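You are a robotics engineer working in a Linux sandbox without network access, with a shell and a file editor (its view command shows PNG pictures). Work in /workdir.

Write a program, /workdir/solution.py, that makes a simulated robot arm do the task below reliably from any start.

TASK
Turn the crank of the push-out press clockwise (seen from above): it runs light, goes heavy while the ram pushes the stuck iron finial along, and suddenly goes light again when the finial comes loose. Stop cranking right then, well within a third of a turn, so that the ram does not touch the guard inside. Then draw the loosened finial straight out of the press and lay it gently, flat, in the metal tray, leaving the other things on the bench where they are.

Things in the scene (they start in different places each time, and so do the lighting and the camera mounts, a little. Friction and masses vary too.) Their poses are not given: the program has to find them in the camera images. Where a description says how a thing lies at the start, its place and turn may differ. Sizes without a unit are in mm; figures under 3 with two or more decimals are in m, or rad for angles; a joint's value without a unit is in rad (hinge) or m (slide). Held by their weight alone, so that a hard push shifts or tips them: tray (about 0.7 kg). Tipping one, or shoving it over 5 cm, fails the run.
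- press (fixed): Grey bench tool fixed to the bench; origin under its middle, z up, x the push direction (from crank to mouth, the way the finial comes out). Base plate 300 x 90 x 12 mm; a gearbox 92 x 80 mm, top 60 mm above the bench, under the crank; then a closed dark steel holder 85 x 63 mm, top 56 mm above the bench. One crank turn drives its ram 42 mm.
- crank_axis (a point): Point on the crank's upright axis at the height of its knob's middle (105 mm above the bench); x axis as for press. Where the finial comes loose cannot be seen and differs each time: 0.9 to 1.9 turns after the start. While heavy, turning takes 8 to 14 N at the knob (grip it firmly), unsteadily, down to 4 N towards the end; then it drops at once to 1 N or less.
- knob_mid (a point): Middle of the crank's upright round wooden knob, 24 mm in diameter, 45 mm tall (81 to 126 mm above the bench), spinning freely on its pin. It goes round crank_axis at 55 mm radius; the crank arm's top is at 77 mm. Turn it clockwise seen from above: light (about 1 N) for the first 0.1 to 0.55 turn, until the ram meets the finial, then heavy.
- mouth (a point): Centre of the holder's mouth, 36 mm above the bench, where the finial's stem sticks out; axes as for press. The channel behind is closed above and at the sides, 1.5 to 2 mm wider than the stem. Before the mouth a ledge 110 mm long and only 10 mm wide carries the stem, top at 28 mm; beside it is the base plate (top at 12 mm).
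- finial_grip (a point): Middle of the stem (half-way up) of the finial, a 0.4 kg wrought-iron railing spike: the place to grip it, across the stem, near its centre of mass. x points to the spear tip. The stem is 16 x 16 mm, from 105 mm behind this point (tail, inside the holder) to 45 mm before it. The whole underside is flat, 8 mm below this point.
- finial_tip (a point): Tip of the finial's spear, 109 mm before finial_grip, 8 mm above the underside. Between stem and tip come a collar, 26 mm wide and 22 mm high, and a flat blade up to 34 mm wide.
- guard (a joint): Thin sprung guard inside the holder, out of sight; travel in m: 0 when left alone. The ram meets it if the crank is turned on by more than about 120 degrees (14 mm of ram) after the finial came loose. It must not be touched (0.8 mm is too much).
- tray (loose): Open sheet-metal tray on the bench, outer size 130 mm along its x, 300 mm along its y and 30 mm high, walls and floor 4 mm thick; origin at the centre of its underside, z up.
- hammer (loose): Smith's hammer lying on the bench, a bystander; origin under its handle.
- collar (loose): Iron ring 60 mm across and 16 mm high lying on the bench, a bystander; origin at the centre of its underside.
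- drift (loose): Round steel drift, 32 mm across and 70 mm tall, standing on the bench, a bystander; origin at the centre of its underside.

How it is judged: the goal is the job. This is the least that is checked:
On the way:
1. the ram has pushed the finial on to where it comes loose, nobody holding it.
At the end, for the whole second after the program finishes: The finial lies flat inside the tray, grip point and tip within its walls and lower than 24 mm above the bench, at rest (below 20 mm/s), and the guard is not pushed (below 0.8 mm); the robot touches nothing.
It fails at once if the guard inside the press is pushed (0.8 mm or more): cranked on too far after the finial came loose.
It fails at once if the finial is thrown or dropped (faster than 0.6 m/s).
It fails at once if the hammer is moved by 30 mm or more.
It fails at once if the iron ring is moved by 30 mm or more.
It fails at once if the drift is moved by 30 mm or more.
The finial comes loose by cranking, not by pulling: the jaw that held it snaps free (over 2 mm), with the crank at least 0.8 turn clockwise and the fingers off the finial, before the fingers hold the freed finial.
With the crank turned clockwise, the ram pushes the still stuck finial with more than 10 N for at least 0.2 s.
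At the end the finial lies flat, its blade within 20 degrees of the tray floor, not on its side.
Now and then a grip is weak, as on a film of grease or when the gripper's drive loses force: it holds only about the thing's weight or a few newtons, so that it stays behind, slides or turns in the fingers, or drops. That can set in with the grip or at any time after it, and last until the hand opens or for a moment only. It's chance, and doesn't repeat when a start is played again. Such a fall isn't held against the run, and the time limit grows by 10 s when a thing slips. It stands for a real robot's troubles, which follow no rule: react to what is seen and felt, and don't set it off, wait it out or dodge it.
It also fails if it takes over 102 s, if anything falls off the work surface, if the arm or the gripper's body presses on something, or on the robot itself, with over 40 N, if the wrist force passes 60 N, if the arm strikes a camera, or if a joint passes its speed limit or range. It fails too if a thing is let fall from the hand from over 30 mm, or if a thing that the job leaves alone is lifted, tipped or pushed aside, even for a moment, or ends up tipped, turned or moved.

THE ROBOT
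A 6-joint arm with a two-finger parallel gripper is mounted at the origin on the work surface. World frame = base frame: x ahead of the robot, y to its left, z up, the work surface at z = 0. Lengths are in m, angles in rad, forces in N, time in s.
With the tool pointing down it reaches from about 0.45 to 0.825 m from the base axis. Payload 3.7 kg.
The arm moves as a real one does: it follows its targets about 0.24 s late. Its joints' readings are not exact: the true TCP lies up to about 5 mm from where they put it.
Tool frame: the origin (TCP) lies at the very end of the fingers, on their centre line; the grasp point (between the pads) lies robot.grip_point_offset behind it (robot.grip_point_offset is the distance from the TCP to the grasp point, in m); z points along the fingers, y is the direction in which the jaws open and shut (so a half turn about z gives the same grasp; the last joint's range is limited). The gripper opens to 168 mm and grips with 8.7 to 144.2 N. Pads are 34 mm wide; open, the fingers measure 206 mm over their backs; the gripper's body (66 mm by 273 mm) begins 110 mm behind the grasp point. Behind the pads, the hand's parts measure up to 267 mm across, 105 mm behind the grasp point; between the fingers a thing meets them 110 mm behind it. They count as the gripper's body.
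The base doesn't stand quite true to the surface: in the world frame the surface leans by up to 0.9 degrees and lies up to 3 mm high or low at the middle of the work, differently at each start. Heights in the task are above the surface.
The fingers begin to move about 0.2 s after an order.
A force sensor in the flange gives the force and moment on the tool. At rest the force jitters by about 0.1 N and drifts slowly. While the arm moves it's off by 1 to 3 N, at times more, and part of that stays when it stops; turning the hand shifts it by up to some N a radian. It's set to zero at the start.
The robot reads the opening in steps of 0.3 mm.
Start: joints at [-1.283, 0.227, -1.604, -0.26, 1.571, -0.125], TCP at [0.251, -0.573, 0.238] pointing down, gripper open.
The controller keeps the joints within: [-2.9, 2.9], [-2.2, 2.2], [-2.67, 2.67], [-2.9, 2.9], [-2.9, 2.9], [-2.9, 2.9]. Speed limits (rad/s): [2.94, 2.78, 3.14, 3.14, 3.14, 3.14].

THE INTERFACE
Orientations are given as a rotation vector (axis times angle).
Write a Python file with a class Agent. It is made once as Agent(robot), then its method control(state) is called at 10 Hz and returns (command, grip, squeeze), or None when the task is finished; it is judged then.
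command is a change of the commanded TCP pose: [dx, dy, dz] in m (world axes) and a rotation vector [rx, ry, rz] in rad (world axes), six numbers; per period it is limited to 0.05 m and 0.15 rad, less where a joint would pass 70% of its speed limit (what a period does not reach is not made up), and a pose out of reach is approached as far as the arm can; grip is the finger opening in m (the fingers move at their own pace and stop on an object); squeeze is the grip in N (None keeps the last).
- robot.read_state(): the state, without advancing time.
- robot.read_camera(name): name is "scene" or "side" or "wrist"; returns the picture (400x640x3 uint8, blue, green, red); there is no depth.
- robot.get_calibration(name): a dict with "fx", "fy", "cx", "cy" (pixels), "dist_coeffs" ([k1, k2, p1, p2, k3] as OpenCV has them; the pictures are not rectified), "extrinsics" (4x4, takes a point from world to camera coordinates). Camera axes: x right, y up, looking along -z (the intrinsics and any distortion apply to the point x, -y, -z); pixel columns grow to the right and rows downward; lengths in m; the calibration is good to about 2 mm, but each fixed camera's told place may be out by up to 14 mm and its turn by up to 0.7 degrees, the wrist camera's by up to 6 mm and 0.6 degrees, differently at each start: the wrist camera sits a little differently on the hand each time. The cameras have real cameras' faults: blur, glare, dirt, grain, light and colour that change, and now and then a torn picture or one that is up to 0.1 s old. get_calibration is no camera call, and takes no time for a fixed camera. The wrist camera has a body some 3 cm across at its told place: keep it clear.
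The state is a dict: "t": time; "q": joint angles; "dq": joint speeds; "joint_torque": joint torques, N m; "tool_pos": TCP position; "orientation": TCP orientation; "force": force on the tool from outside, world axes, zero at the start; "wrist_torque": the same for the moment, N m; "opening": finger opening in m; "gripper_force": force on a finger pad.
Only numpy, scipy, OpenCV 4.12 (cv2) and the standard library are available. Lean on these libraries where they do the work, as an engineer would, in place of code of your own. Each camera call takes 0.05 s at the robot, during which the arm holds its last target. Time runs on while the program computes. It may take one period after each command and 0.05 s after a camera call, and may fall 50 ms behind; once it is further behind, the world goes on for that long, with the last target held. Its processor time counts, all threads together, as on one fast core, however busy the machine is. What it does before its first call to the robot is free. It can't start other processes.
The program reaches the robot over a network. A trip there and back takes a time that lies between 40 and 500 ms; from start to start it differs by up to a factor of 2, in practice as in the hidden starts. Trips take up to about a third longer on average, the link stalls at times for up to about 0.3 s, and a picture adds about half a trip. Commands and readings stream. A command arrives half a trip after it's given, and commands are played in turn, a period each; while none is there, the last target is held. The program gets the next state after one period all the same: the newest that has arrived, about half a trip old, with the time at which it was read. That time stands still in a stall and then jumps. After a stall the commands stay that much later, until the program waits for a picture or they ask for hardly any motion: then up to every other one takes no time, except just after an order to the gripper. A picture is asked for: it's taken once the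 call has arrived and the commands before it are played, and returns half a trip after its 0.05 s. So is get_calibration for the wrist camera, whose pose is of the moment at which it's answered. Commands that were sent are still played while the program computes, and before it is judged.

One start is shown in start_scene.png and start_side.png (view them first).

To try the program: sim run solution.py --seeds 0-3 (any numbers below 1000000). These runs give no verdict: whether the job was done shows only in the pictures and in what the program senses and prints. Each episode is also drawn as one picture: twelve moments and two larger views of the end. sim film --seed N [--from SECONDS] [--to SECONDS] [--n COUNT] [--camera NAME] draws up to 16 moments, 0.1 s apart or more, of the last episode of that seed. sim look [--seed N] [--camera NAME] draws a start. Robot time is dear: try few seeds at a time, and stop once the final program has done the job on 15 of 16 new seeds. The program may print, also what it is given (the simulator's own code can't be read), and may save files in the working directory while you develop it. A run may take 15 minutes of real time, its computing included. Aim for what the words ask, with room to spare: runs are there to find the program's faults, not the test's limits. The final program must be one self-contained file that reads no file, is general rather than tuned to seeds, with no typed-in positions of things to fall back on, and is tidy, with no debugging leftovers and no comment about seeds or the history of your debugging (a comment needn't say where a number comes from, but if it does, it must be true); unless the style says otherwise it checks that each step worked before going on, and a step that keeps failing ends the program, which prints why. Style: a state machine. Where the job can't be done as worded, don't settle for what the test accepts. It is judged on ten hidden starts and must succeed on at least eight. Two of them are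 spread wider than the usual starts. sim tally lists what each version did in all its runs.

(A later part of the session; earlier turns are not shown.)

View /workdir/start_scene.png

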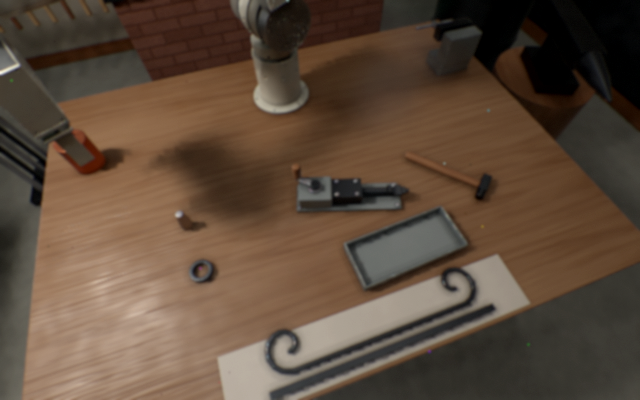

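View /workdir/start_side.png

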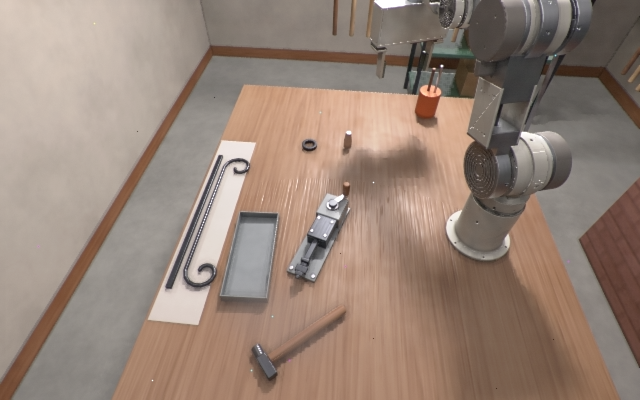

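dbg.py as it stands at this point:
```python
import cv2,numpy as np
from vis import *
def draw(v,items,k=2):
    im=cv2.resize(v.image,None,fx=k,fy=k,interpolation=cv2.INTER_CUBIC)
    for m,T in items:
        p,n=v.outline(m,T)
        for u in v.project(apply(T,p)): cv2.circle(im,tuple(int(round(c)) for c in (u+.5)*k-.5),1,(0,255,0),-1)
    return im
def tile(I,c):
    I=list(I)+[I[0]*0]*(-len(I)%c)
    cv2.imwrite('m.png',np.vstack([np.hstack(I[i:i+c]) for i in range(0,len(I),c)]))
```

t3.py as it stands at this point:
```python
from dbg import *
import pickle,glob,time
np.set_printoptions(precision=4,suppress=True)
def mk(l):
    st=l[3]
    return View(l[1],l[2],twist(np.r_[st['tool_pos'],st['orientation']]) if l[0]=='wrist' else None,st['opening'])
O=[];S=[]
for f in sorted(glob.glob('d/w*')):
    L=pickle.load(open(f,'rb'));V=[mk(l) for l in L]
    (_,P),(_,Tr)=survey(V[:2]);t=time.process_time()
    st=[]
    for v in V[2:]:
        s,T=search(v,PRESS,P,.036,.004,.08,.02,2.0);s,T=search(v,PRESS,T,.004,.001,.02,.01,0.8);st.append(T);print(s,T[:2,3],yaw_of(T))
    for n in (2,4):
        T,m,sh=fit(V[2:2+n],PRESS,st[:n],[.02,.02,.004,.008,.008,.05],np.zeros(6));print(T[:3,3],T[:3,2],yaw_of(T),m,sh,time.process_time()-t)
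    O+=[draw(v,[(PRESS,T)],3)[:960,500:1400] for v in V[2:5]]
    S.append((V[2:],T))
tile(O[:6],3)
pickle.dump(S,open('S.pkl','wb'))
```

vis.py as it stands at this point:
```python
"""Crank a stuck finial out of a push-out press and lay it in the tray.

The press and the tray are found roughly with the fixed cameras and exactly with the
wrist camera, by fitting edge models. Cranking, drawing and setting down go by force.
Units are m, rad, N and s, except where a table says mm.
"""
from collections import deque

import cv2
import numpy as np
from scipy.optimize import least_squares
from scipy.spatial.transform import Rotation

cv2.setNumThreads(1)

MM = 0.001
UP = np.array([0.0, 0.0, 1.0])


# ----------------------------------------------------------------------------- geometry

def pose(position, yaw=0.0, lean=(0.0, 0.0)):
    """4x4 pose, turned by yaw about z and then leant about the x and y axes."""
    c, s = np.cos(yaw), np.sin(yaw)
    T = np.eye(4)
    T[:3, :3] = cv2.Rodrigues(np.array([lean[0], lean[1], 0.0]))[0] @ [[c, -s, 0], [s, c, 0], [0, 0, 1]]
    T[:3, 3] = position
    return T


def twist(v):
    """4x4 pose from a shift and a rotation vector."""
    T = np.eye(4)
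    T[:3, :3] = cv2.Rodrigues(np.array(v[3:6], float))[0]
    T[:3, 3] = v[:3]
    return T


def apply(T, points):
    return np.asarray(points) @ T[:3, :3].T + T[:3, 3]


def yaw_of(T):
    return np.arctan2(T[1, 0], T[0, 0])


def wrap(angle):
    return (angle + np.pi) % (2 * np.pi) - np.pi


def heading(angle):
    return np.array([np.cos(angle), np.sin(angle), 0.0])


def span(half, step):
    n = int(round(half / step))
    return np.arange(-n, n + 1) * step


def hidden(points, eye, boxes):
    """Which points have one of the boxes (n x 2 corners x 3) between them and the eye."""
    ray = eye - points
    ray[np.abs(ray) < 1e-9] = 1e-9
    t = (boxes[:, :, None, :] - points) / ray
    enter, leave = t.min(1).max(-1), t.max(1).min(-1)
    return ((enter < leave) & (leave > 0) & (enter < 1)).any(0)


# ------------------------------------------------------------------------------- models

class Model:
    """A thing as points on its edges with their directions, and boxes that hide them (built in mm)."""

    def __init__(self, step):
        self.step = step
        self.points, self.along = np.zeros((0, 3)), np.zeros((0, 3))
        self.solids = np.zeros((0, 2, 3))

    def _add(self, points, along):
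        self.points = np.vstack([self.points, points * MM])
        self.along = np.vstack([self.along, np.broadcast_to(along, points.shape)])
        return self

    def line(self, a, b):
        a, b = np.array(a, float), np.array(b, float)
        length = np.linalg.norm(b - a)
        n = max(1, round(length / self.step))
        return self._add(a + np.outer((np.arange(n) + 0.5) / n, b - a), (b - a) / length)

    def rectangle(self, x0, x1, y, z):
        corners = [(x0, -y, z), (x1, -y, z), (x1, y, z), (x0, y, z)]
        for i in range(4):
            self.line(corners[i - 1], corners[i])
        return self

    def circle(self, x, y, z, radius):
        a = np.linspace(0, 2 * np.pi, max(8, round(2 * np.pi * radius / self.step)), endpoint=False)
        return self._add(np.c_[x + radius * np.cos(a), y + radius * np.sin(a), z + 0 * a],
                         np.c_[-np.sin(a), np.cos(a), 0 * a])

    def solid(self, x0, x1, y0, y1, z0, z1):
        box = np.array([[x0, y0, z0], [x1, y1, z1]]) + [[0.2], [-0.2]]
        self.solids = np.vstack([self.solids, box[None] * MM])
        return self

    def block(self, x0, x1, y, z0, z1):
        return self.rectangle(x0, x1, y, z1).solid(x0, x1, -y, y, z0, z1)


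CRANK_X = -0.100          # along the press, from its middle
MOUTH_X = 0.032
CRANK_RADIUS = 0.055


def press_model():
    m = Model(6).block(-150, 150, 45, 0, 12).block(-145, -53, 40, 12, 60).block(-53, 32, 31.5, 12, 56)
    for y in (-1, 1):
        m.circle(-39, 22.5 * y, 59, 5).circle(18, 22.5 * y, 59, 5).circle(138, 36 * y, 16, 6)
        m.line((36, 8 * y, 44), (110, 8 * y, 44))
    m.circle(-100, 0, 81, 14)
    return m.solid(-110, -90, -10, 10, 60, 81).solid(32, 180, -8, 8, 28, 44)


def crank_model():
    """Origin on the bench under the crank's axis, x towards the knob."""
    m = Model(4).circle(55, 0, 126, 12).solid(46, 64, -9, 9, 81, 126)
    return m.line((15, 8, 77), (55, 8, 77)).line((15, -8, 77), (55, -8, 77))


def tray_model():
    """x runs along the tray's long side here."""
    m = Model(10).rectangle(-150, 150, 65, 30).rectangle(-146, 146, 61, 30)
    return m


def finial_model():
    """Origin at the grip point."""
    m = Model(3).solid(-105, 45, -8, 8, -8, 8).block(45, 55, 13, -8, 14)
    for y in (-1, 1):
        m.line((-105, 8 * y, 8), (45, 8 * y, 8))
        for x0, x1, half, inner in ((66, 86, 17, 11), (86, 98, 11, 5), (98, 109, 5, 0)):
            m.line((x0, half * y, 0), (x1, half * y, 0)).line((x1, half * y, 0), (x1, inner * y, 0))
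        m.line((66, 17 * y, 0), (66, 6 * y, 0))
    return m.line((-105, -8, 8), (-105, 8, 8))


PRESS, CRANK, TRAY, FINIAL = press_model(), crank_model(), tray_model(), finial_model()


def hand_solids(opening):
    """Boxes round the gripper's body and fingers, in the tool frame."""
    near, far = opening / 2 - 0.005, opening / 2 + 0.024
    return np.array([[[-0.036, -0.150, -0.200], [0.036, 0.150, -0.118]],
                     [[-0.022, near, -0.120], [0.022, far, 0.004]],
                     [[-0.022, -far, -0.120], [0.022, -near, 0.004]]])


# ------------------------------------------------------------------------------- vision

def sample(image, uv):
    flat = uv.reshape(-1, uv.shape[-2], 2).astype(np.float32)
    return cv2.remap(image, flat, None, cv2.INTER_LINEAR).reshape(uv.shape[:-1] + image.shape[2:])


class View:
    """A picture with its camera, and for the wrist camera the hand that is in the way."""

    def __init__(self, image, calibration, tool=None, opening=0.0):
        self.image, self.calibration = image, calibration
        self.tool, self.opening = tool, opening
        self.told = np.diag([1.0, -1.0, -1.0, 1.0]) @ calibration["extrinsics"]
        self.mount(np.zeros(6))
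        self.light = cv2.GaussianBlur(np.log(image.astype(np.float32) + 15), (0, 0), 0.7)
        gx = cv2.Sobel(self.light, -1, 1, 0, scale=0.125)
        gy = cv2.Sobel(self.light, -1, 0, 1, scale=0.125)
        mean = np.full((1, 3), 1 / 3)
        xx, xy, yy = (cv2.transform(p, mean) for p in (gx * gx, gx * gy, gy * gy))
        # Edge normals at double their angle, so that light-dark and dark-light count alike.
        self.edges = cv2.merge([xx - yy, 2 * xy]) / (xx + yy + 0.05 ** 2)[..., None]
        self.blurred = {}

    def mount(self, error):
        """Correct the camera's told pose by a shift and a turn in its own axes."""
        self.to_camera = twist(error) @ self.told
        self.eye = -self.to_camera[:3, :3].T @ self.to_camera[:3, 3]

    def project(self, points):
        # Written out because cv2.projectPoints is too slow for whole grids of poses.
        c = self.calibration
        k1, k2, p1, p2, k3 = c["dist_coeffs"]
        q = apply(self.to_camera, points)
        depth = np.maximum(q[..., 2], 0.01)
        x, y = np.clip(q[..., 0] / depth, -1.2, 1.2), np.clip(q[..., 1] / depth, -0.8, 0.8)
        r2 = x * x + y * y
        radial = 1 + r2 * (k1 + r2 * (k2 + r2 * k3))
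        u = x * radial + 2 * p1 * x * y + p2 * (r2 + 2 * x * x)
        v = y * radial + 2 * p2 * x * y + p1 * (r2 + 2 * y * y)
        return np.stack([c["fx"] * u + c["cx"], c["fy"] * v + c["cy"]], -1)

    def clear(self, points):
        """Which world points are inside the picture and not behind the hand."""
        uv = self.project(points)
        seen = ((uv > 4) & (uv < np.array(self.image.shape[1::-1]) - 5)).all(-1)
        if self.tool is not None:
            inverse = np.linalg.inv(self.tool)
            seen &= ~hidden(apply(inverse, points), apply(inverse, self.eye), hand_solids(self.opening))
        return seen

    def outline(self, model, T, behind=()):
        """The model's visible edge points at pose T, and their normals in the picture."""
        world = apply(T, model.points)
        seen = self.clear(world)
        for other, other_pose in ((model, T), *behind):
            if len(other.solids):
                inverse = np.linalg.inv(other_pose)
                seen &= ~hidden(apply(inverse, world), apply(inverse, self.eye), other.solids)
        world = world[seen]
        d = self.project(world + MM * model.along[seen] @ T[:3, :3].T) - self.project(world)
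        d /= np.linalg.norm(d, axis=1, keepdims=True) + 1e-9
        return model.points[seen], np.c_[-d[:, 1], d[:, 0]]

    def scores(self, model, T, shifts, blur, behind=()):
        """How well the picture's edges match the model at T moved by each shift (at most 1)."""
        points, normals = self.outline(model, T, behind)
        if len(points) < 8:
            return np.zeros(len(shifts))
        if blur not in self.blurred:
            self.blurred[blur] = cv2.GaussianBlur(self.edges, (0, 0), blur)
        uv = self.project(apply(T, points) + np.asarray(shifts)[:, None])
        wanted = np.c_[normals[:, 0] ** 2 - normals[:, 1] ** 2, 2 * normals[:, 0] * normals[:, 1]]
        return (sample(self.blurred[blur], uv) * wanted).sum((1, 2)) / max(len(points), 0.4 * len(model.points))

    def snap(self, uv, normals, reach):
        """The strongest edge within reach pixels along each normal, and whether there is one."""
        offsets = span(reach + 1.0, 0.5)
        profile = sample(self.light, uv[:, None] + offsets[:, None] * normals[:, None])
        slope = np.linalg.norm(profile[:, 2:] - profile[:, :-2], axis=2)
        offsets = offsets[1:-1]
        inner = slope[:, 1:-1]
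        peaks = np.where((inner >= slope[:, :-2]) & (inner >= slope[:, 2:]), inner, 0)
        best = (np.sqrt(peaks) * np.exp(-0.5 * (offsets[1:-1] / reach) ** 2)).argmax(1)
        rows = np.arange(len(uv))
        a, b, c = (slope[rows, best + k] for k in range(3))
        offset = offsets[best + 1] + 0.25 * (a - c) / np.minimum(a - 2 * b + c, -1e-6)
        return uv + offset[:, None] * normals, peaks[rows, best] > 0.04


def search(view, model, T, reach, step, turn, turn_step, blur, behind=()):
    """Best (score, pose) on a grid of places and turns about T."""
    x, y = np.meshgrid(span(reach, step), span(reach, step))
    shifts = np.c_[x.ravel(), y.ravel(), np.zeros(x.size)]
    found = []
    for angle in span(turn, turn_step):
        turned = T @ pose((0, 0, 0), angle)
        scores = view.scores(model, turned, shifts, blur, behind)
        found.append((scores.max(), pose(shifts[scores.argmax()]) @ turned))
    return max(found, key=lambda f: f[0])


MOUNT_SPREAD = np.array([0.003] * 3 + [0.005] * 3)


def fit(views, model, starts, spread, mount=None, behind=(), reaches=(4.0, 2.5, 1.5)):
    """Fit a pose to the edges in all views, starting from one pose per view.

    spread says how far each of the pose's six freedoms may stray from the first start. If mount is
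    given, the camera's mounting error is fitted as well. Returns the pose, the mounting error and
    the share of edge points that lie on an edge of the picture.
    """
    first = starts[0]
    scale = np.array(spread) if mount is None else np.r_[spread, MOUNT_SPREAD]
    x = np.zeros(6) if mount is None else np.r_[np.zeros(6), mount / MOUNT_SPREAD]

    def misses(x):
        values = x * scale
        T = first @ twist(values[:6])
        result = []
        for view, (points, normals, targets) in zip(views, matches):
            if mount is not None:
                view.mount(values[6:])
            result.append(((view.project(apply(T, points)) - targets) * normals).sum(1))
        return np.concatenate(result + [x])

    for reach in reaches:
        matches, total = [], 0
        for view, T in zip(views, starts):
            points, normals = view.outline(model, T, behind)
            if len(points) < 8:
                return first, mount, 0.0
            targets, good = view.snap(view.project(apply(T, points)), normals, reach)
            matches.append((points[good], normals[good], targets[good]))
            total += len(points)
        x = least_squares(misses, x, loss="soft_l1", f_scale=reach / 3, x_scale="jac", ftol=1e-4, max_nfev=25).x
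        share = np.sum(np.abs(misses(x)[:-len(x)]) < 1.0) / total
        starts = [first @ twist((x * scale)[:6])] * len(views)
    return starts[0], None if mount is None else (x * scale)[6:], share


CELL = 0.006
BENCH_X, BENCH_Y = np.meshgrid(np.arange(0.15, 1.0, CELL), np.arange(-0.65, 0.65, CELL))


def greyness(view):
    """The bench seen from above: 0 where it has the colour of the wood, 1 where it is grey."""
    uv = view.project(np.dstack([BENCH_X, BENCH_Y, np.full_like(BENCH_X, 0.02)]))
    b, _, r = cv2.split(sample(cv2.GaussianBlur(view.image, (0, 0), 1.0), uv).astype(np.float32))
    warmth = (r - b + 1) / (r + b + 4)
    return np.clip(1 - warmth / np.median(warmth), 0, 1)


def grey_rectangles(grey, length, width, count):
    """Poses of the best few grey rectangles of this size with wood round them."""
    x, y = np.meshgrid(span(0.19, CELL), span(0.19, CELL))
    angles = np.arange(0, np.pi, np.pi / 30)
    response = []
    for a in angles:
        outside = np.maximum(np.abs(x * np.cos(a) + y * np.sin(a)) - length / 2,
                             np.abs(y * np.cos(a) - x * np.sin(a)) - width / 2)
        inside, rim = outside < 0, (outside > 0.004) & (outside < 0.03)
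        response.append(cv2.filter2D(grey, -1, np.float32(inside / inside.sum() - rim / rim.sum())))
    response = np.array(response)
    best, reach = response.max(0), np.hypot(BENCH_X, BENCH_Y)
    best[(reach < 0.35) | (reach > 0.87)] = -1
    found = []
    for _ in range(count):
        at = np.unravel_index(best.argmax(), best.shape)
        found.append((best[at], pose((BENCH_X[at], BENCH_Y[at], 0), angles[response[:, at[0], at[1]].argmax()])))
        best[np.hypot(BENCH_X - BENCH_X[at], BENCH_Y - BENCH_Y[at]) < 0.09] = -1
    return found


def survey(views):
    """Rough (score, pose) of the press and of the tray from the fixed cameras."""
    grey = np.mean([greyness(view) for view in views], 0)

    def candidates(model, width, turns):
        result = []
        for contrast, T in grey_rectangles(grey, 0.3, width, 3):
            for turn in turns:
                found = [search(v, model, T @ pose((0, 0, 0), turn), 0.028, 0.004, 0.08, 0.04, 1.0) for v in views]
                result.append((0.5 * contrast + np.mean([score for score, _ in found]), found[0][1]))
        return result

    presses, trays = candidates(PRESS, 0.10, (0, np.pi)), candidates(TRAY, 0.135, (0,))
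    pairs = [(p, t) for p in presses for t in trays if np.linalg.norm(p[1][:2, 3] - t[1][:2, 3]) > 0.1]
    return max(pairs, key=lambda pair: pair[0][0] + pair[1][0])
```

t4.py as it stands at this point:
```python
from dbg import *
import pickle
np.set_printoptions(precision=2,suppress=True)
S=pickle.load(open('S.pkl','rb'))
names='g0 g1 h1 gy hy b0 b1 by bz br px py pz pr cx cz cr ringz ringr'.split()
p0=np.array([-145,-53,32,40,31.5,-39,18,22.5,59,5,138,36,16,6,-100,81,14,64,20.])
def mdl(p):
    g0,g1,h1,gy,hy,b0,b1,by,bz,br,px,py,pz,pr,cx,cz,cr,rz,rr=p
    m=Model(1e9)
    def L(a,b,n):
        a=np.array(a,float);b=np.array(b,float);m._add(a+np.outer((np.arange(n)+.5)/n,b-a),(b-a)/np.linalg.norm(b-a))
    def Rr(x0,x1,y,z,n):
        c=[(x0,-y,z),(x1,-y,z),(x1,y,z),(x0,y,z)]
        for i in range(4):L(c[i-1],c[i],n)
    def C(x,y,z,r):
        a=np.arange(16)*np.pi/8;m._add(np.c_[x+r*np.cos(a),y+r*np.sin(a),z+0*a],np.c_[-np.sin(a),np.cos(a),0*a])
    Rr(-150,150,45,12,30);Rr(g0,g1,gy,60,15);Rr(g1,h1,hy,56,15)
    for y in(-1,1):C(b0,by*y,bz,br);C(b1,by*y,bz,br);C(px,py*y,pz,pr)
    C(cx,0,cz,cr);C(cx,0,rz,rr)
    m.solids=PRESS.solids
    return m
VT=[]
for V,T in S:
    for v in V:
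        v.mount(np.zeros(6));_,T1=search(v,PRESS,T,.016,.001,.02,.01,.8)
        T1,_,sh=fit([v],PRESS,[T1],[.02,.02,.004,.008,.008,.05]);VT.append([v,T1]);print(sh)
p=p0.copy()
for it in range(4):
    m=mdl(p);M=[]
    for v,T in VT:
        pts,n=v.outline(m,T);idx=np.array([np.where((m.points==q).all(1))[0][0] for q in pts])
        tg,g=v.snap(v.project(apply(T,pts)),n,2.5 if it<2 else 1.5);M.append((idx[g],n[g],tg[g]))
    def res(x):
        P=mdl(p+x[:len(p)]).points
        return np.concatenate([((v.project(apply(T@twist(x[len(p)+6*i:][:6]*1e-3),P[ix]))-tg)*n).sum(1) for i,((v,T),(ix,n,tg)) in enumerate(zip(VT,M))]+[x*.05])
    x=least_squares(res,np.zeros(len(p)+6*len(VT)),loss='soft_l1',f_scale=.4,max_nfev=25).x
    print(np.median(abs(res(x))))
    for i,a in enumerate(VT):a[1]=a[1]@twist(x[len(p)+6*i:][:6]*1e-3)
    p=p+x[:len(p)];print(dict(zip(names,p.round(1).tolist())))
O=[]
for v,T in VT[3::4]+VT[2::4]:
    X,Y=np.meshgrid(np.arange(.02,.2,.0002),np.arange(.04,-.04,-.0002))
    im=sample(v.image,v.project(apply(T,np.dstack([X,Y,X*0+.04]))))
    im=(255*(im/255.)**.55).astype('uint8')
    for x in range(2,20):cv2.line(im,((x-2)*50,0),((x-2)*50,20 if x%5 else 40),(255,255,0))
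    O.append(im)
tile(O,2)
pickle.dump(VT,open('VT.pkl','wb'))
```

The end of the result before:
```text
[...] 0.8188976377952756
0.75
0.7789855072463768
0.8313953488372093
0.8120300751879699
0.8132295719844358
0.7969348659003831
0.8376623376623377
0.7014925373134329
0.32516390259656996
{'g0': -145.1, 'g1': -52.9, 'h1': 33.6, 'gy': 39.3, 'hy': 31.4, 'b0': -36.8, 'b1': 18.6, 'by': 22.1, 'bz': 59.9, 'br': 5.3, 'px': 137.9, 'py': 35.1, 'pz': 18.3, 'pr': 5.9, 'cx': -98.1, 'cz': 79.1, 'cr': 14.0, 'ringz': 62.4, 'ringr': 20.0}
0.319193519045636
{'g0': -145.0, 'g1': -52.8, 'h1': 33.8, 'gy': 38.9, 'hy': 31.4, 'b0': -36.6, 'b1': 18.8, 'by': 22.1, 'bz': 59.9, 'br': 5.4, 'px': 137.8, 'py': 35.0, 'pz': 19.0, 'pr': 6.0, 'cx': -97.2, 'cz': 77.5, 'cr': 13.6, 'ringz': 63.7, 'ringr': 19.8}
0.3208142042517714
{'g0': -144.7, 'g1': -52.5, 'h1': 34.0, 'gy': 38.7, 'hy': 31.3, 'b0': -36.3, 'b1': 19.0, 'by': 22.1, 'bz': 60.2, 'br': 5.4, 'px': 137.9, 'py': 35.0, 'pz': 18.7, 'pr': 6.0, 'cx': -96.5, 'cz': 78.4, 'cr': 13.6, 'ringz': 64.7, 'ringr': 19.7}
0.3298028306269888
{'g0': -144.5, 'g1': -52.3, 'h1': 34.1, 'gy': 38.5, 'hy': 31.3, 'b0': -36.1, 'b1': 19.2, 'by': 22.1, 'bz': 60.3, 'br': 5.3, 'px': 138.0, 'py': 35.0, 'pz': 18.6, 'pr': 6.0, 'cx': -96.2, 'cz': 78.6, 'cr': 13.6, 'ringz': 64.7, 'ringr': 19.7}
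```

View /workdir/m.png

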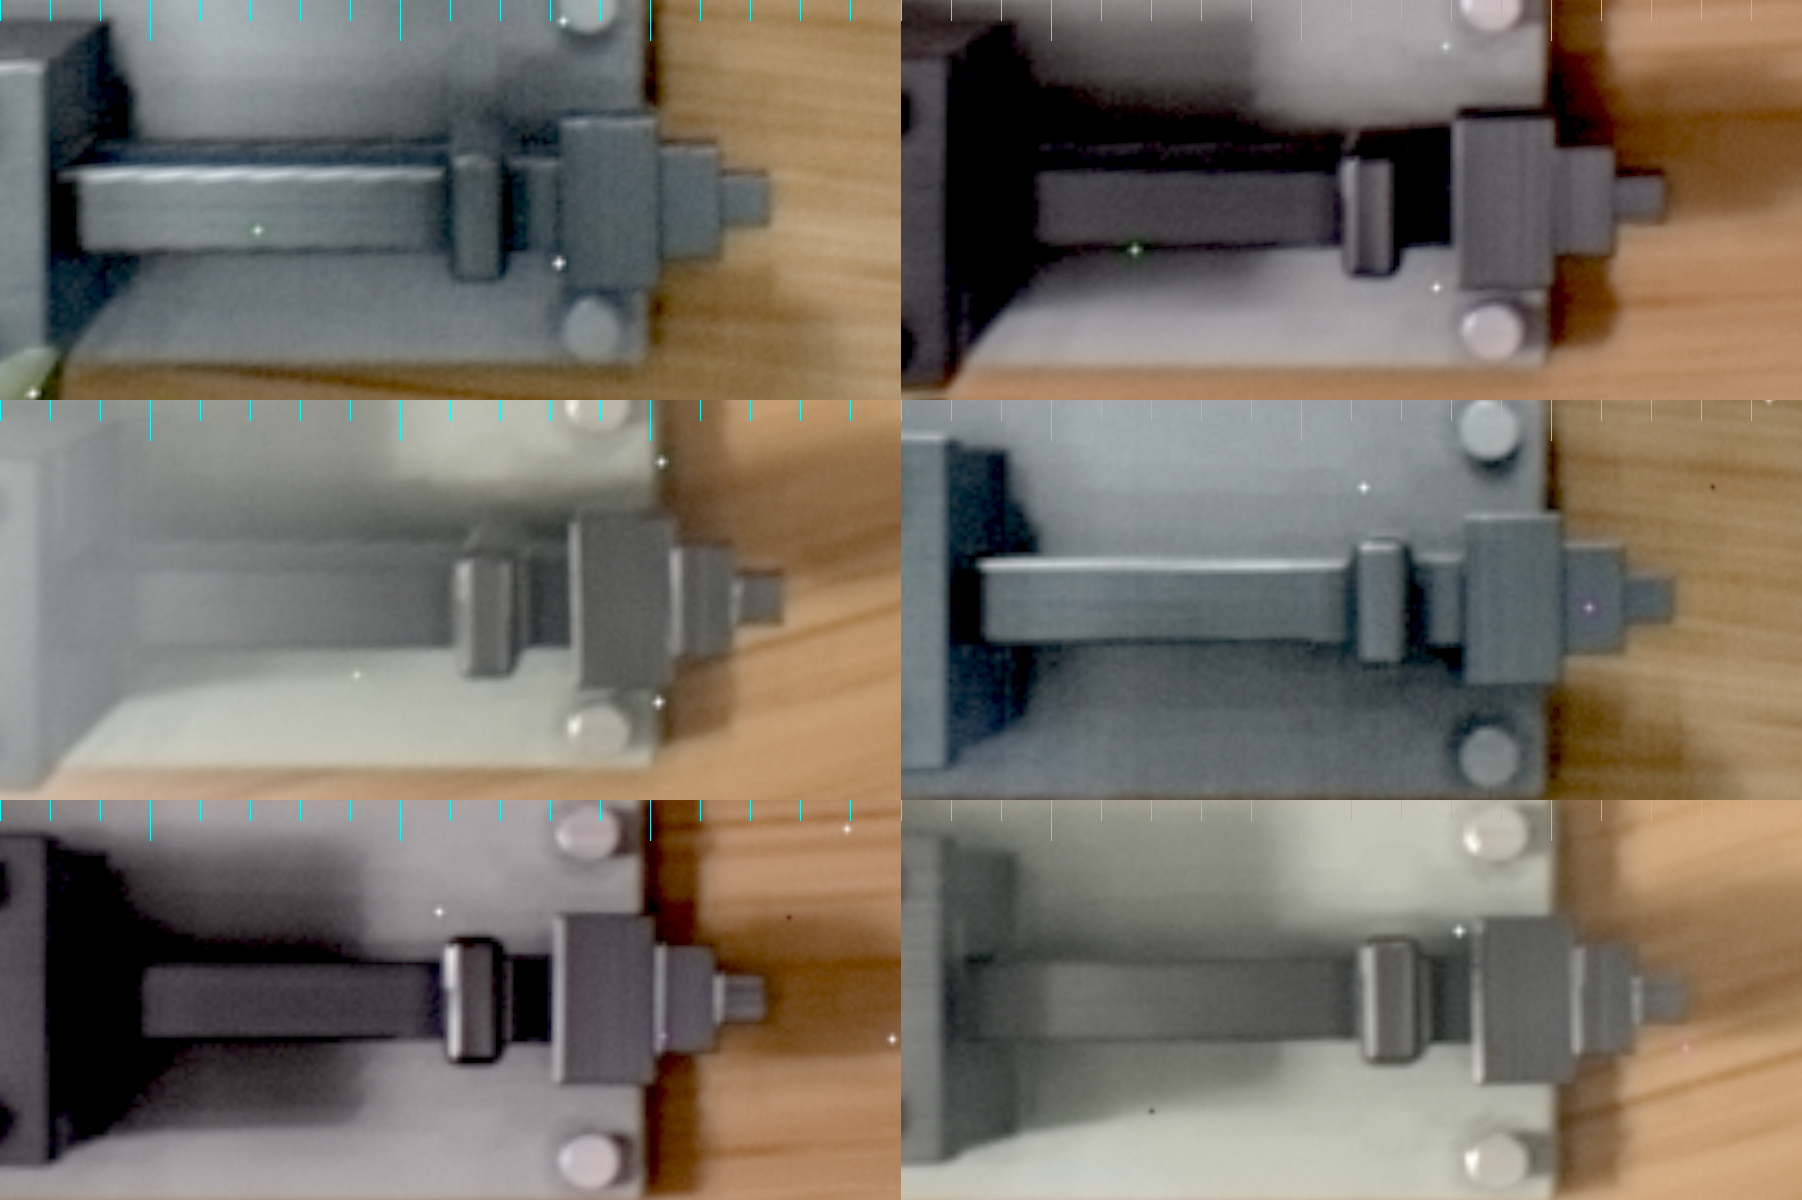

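```bash
cd /workdir; python3 - <<'E'
s=open('vis.py').read()
s=s.replace("""        self.light = cv2.GaussianBlur(np.log(image.astype(np.float32) + 15), (0, 0), 0.7)
        gx = cv2.Sobel(self.light, -1, 1, 0, scale=0.125)
        gy = cv2.Sobel(self.light, -1, 0, 1, scale=0.125)
""","""        self.light = cv2.GaussianBlur(image.astype(np.float32) + 15, (0, 0), 0.7)
        gx = cv2.Sobel(self.light, -1, 1, 0, scale=0.125) / self.light
        gy = cv2.Sobel(self.light, -1, 0, 1, scale=0.125) / self.light
""")
s=s.replace("""        offsets = offsets[1:-1]
""","""        slope /= np.linalg.norm(profile.mean(1), axis=1, keepdims=True) + 1
        offsets = offsets[1:-1]
""").replace("peaks[rows, best] > 0.04","peaks[rows, best] > 0.025")
open('vis.py','w').write(s)
E
sed -i 's/^p0=.*/p0=np.array([-143,-51,35,40,31.5,-35,20,22,60,5.3,138,35,18,6,-95,79,14,64,20.])/; s/v.mount(np.zeros(6));/v=View(v.image,v.calibration,v.tool,v.opening);/' t4.py; OMP_NUM_THREADS=1 python3 t4.py | tail -8
```

```text
0.37351886619018043
{'g0': -142.0, 'g1': -49.6, 'h1': 34.2, 'gy': 39.2, 'hy': 31.6, 'b0': -36.2, 'b1': 18.9, 'by': 22.2, 'bz': 59.9, 'br': 4.8, 'px': 138.2, 'py': 35.3, 'pz': 18.2, 'pr': 5.9, 'cx': -93.9, 'cz': 78.5, 'cr': 14.4, 'ringz': 65.2, 'ringr': 19.7}
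0.3164586670122443
{'g0': -141.6, 'g1': -49.2, 'h1': 33.9, 'gy': 38.8, 'hy': 31.6, 'b0': -36.9, 'b1': 18.9, 'by': 22.2, 'bz': 60.3, 'br': 5.0, 'px': 138.3, 'py': 35.2, 'pz': 18.4, 'pr': 5.9, 'cx': -93.2, 'cz': 79.7, 'cr': 14.7, 'ringz': 67.3, 'ringr': 19.3}
0.2968409373231665
{'g0': -141.3, 'g1': -48.8, 'h1': 34.0, 'gy': 38.7, 'hy': 31.5, 'b0': -36.6, 'b1': 19.1, 'by': 22.2, 'bz': 60.5, 'br': 5.0, 'px': 138.4, 'py': 35.2, 'pz': 18.0, 'pr': 5.9, 'cx': -93.0, 'cz': 79.9, 'cr': 14.8, 'ringz': 66.3, 'ringr': 19.1}
0.2934271429297033
{'g0': -141.3, 'g1': -48.7, 'h1': 34.0, 'gy': 38.4, 'hy': 31.5, 'b0': -36.6, 'b1': 19.1, 'by': 22.2, 'bz': 60.5, 'br': 5.0, 'px': 138.4, 'py': 35.2, 'pz': 18.0, 'pr': 5.9, 'cx': -92.8, 'cz': 80.3, 'cr': 14.9, 'ringz': 65.7, 'ringr': 18.9}
```

```bash
cd /workdir; cat > t5.py <<'E'
from dbg import *
import pickle
VT=pickle.load(open('VT.pkl','rb'))
O=[]
for v,T in [VT[i] for i in (0,1,4,5,8,9)]:
    X,Y=np.meshgrid(np.arange(-.18,.04,.00025),np.arange(.06,-.06,-.00025))
    im=sample(v.image,v.project(apply(T,np.dstack([X,Y,X*0+.06]))))
    im=(255*(im/255.)**.6).astype('uint8')
    for x in range(-18,4):cv2.line(im,((x+18)*40,0),((x+18)*40,20 if x%5 else 60),(255,255,0))
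    O.append(im);print(apply(np.linalg.inv(T),v.eye).round(3))
tile(O,2)
E
python3 t5.py
```

View /workdir/m.png

```text
[-0.108 -0.002  0.447]
[0.071 0.024 0.45 ]
[-0.101 -0.022  0.455]
[0.073 0.009 0.453]
[-0.085 -0.029  0.453]
[0.095 0.007 0.451]
```

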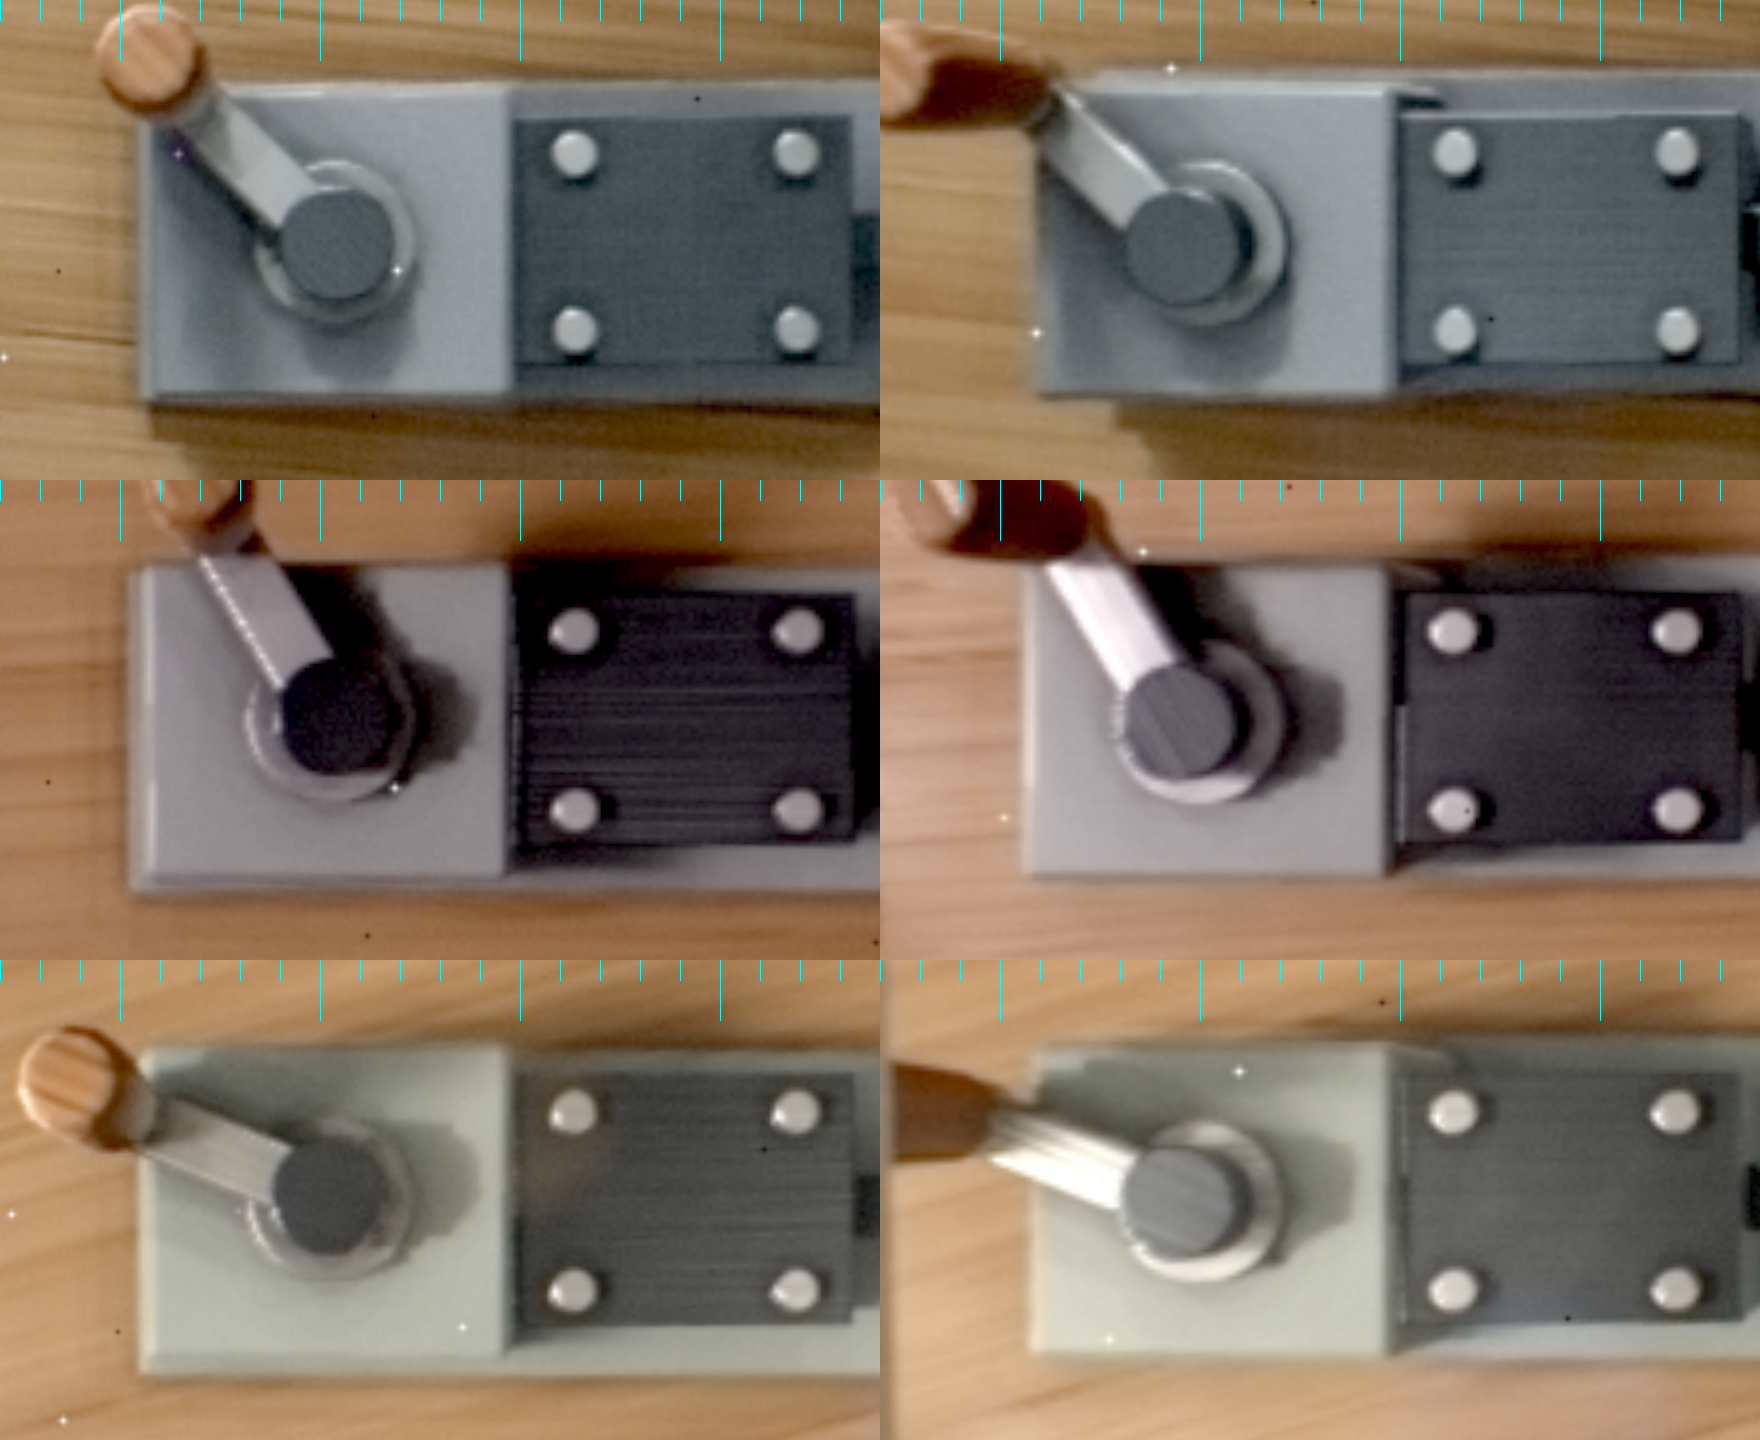

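```bash
cd /workdir; python3 - <<'E'
s=open('vis.py').read()
a=s.index("CRANK_X = ");b=s.index("def crank_model")
s=s[:a]+'''CRANK_X = -0.0967         # along the press, from its middle
MOUTH_X = 0.034
CRANK_RADIUS = 0.055


def press_model():
    m = Model(5).block(-150, 150, 45, 0, 12).block(-142.5, -51, 39.5, 12, 60).block(-51, 34, 31.5, 12, 56)
    for y in (-1, 1):
        m.circle(-36.4, 22.2 * y, 60, 5).circle(19.1, 22.2 * y, 60, 5).circle(138, 35.2 * y, 18, 6)
        m.line((40, 8 * y, 44), (105, 8 * y, 44))
    m.circle(-96.7, 0, 78, 13.7)
    return m.solid(-107, -87, -10, 10, 60, 78).solid(34, 175, -8, 8, 28, 44)


'''+s[b:]
s=s.replace("max(8, round(2 * np.pi * radius","max(12, round(2 * np.pi * radius")
a=s.index("def finial_model");b=s.index("PRESS, CRANK, TRAY")
s=s[:a]+'''def finial_model():
    """Origin at the grip point."""
    m = Model(2.5).solid(-105, 67, -8, 8, -8, 8).block(45.5, 56.5, 12.5, -8, 13).solid(67.5, 86.5, -17, 17, -8, 3)
    for y in (-1, 1):
        m.line((-105, 8 * y, 8), (45, 8 * y, 8)).line((67.5, 17 * y, 3), (67.5, 0, 3))
        for x0, x1, half, inner in ((67.5, 86.5, 17, 11), (86.5, 99.5, 11, 5), (99.5, 109, 5, 0)):
            m.line((x0, half * y, 3), (x1, half * y, 3)).line((x1, half * y, 3), (x1, inner * y, 3))
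    return m.line((-105, -8, 8), (-105, 8, 8))


'''+s[b:]
s+='''

def crank_angle(views, axis):
    """(score, world angle) of the crank arm, whose axis stands at this pose."""
    def score(angle):
        T = axis @ pose((0, 0, 0), angle - yaw_of(axis))
        return np.mean([v.scores(CRANK, T, np.zeros((1, 3)), 1.0)[0] for v in views])

    rough = max(span(np.pi, np.pi / 60), key=score)
    return max((score(a), a) for a in rough + span(0.05, 0.01))
'''
open('vis.py','w').write(s)
E
cat >> t3.py <<'E'
O=[]
for V,T in S:
    t=time.process_time();ax=T@pose((CRANK_X,0,0));print([crank_angle([v],ax) for v in V[:2]],time.process_time()-t)
    a=crank_angle(V[:2],ax)[1]
    xs=np.arange(.04,.16,.001)
    sc=V[2].scores(FINIAL,T@pose((0,0,.036)),np.outer(xs,T[:3,0]),.8);print(xs[sc.argmax()],sc.max())
    O+=[draw(v,[(PRESS,T),(CRANK,ax@pose((0,0,0),a-yaw_of(ax)))],2)[:660,400:900] for v in V[:2]]+[draw(V[2],[(FINIAL,T@pose((xs[sc.argmax()],0,.036)))],2)[:660,400:900]]
tile(O,5)
E
OMP_NUM_THREADS=1 python3 t3.py
```

View /workdir/m.png

```text
0.7054222446941049 [0.527 0.098] 1.6755160819145563
0.7552668853869551 [0.517 0.089] 1.6755160819145563
0.7842940053488372 [0.517 0.089] 1.6755160819145563
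0.7504603275637178 [0.517 0.088] 1.6655160819145562
[0.5215 0.0934 0.0005] [ 0.0064 -0.0017  1.    ] 1.671659631003154 [-0.0032  0.0032  0.0001 -0.0015 -0.005  -0.0002] 0.8094575799721836 0.24594808499999998
[0.5236 0.0948 0.0012] [ 0.0005 -0.0067  1.    ] 1.6734968974022517 [-0.006   0.0026 -0.0003 -0.0061 -0.0045  0.0023] 0.728440366972477 0.32136315400000004
0.6628742582661318 [ 0.527 -0.102] 1.5007963267948965
0.6913270809793819 [ 0.524 -0.104] 1.5007963267948965
0.7546166285405518 [ 0.524 -0.104] 1.5007963267948965
0.7492071032935177 [ 0.525 -0.105] 1.5007963267948965
[ 0.5264 -0.1032 -0.0001] [-0.0195  0.01    0.9998] 1.5037853715715785 [ 0.      0.0037  0.0005  0.0063 -0.0038 -0.0006] 0.753956834532374 0.1727011169999999
[ 0.5262 -0.1027  0.0002] [-0.0152 -0.0003  0.9999] 1.5067318629505302 [ 0.0003  0.002   0.0001  0.002  -0.0048  0.0042] 0.7579737335834896 0.23318076
0.6547677023858736 [0.536 0.037] 1.2866370614359173
0.6427939304895126 [0.535 0.026] 1.2766370614359173
0.6755205699378198 [0.534 0.027] 1.2766370614359173
0.5216226098313713 [0.535 0.025] 1.2766370614359173
[0.5358 0.0321 0.0005] [-0.0089 -0.0011  1.    ] 1.2764217965471398 [ 0.0006  0.0045  0.0001 -0.0011  0.0018  0.0004] 0.8013888888888889 0.17603436800000005
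[ 0.5358  0.0326 -0.001 ] [-0.0096 -0.0166  0.9998] 1.2859728150283511 [ 0.0011 -0.0005  0.0004 -0.0168  0.0001  0.0103] 0.7684108527131783 0.24114694299999995
[(np.float64(0.475874341097992), np.float64(-2.251474735072685)), (np.float64(0.5549466763258475), np.float64(-2.231474735072685))] 0.057844863000000135
0.06600000000000003 0.5172869150179599
[(np.float64(0.6247933748054891), np.float64(-2.637993877991494)), (np.float64(0.8061708132073531), np.float64(-2.670353755551324))] 0.05830408200000026
0.06400000000000003 0.46614541477833865
[(np.float64(0.5204412674505815), np.float64(-2.231474735072685)), (np.float64(0.1101317185499559), np.float64(1.391356816555577))] 0.057173861999999964
0.06700000000000003 0.44012648916674385
```

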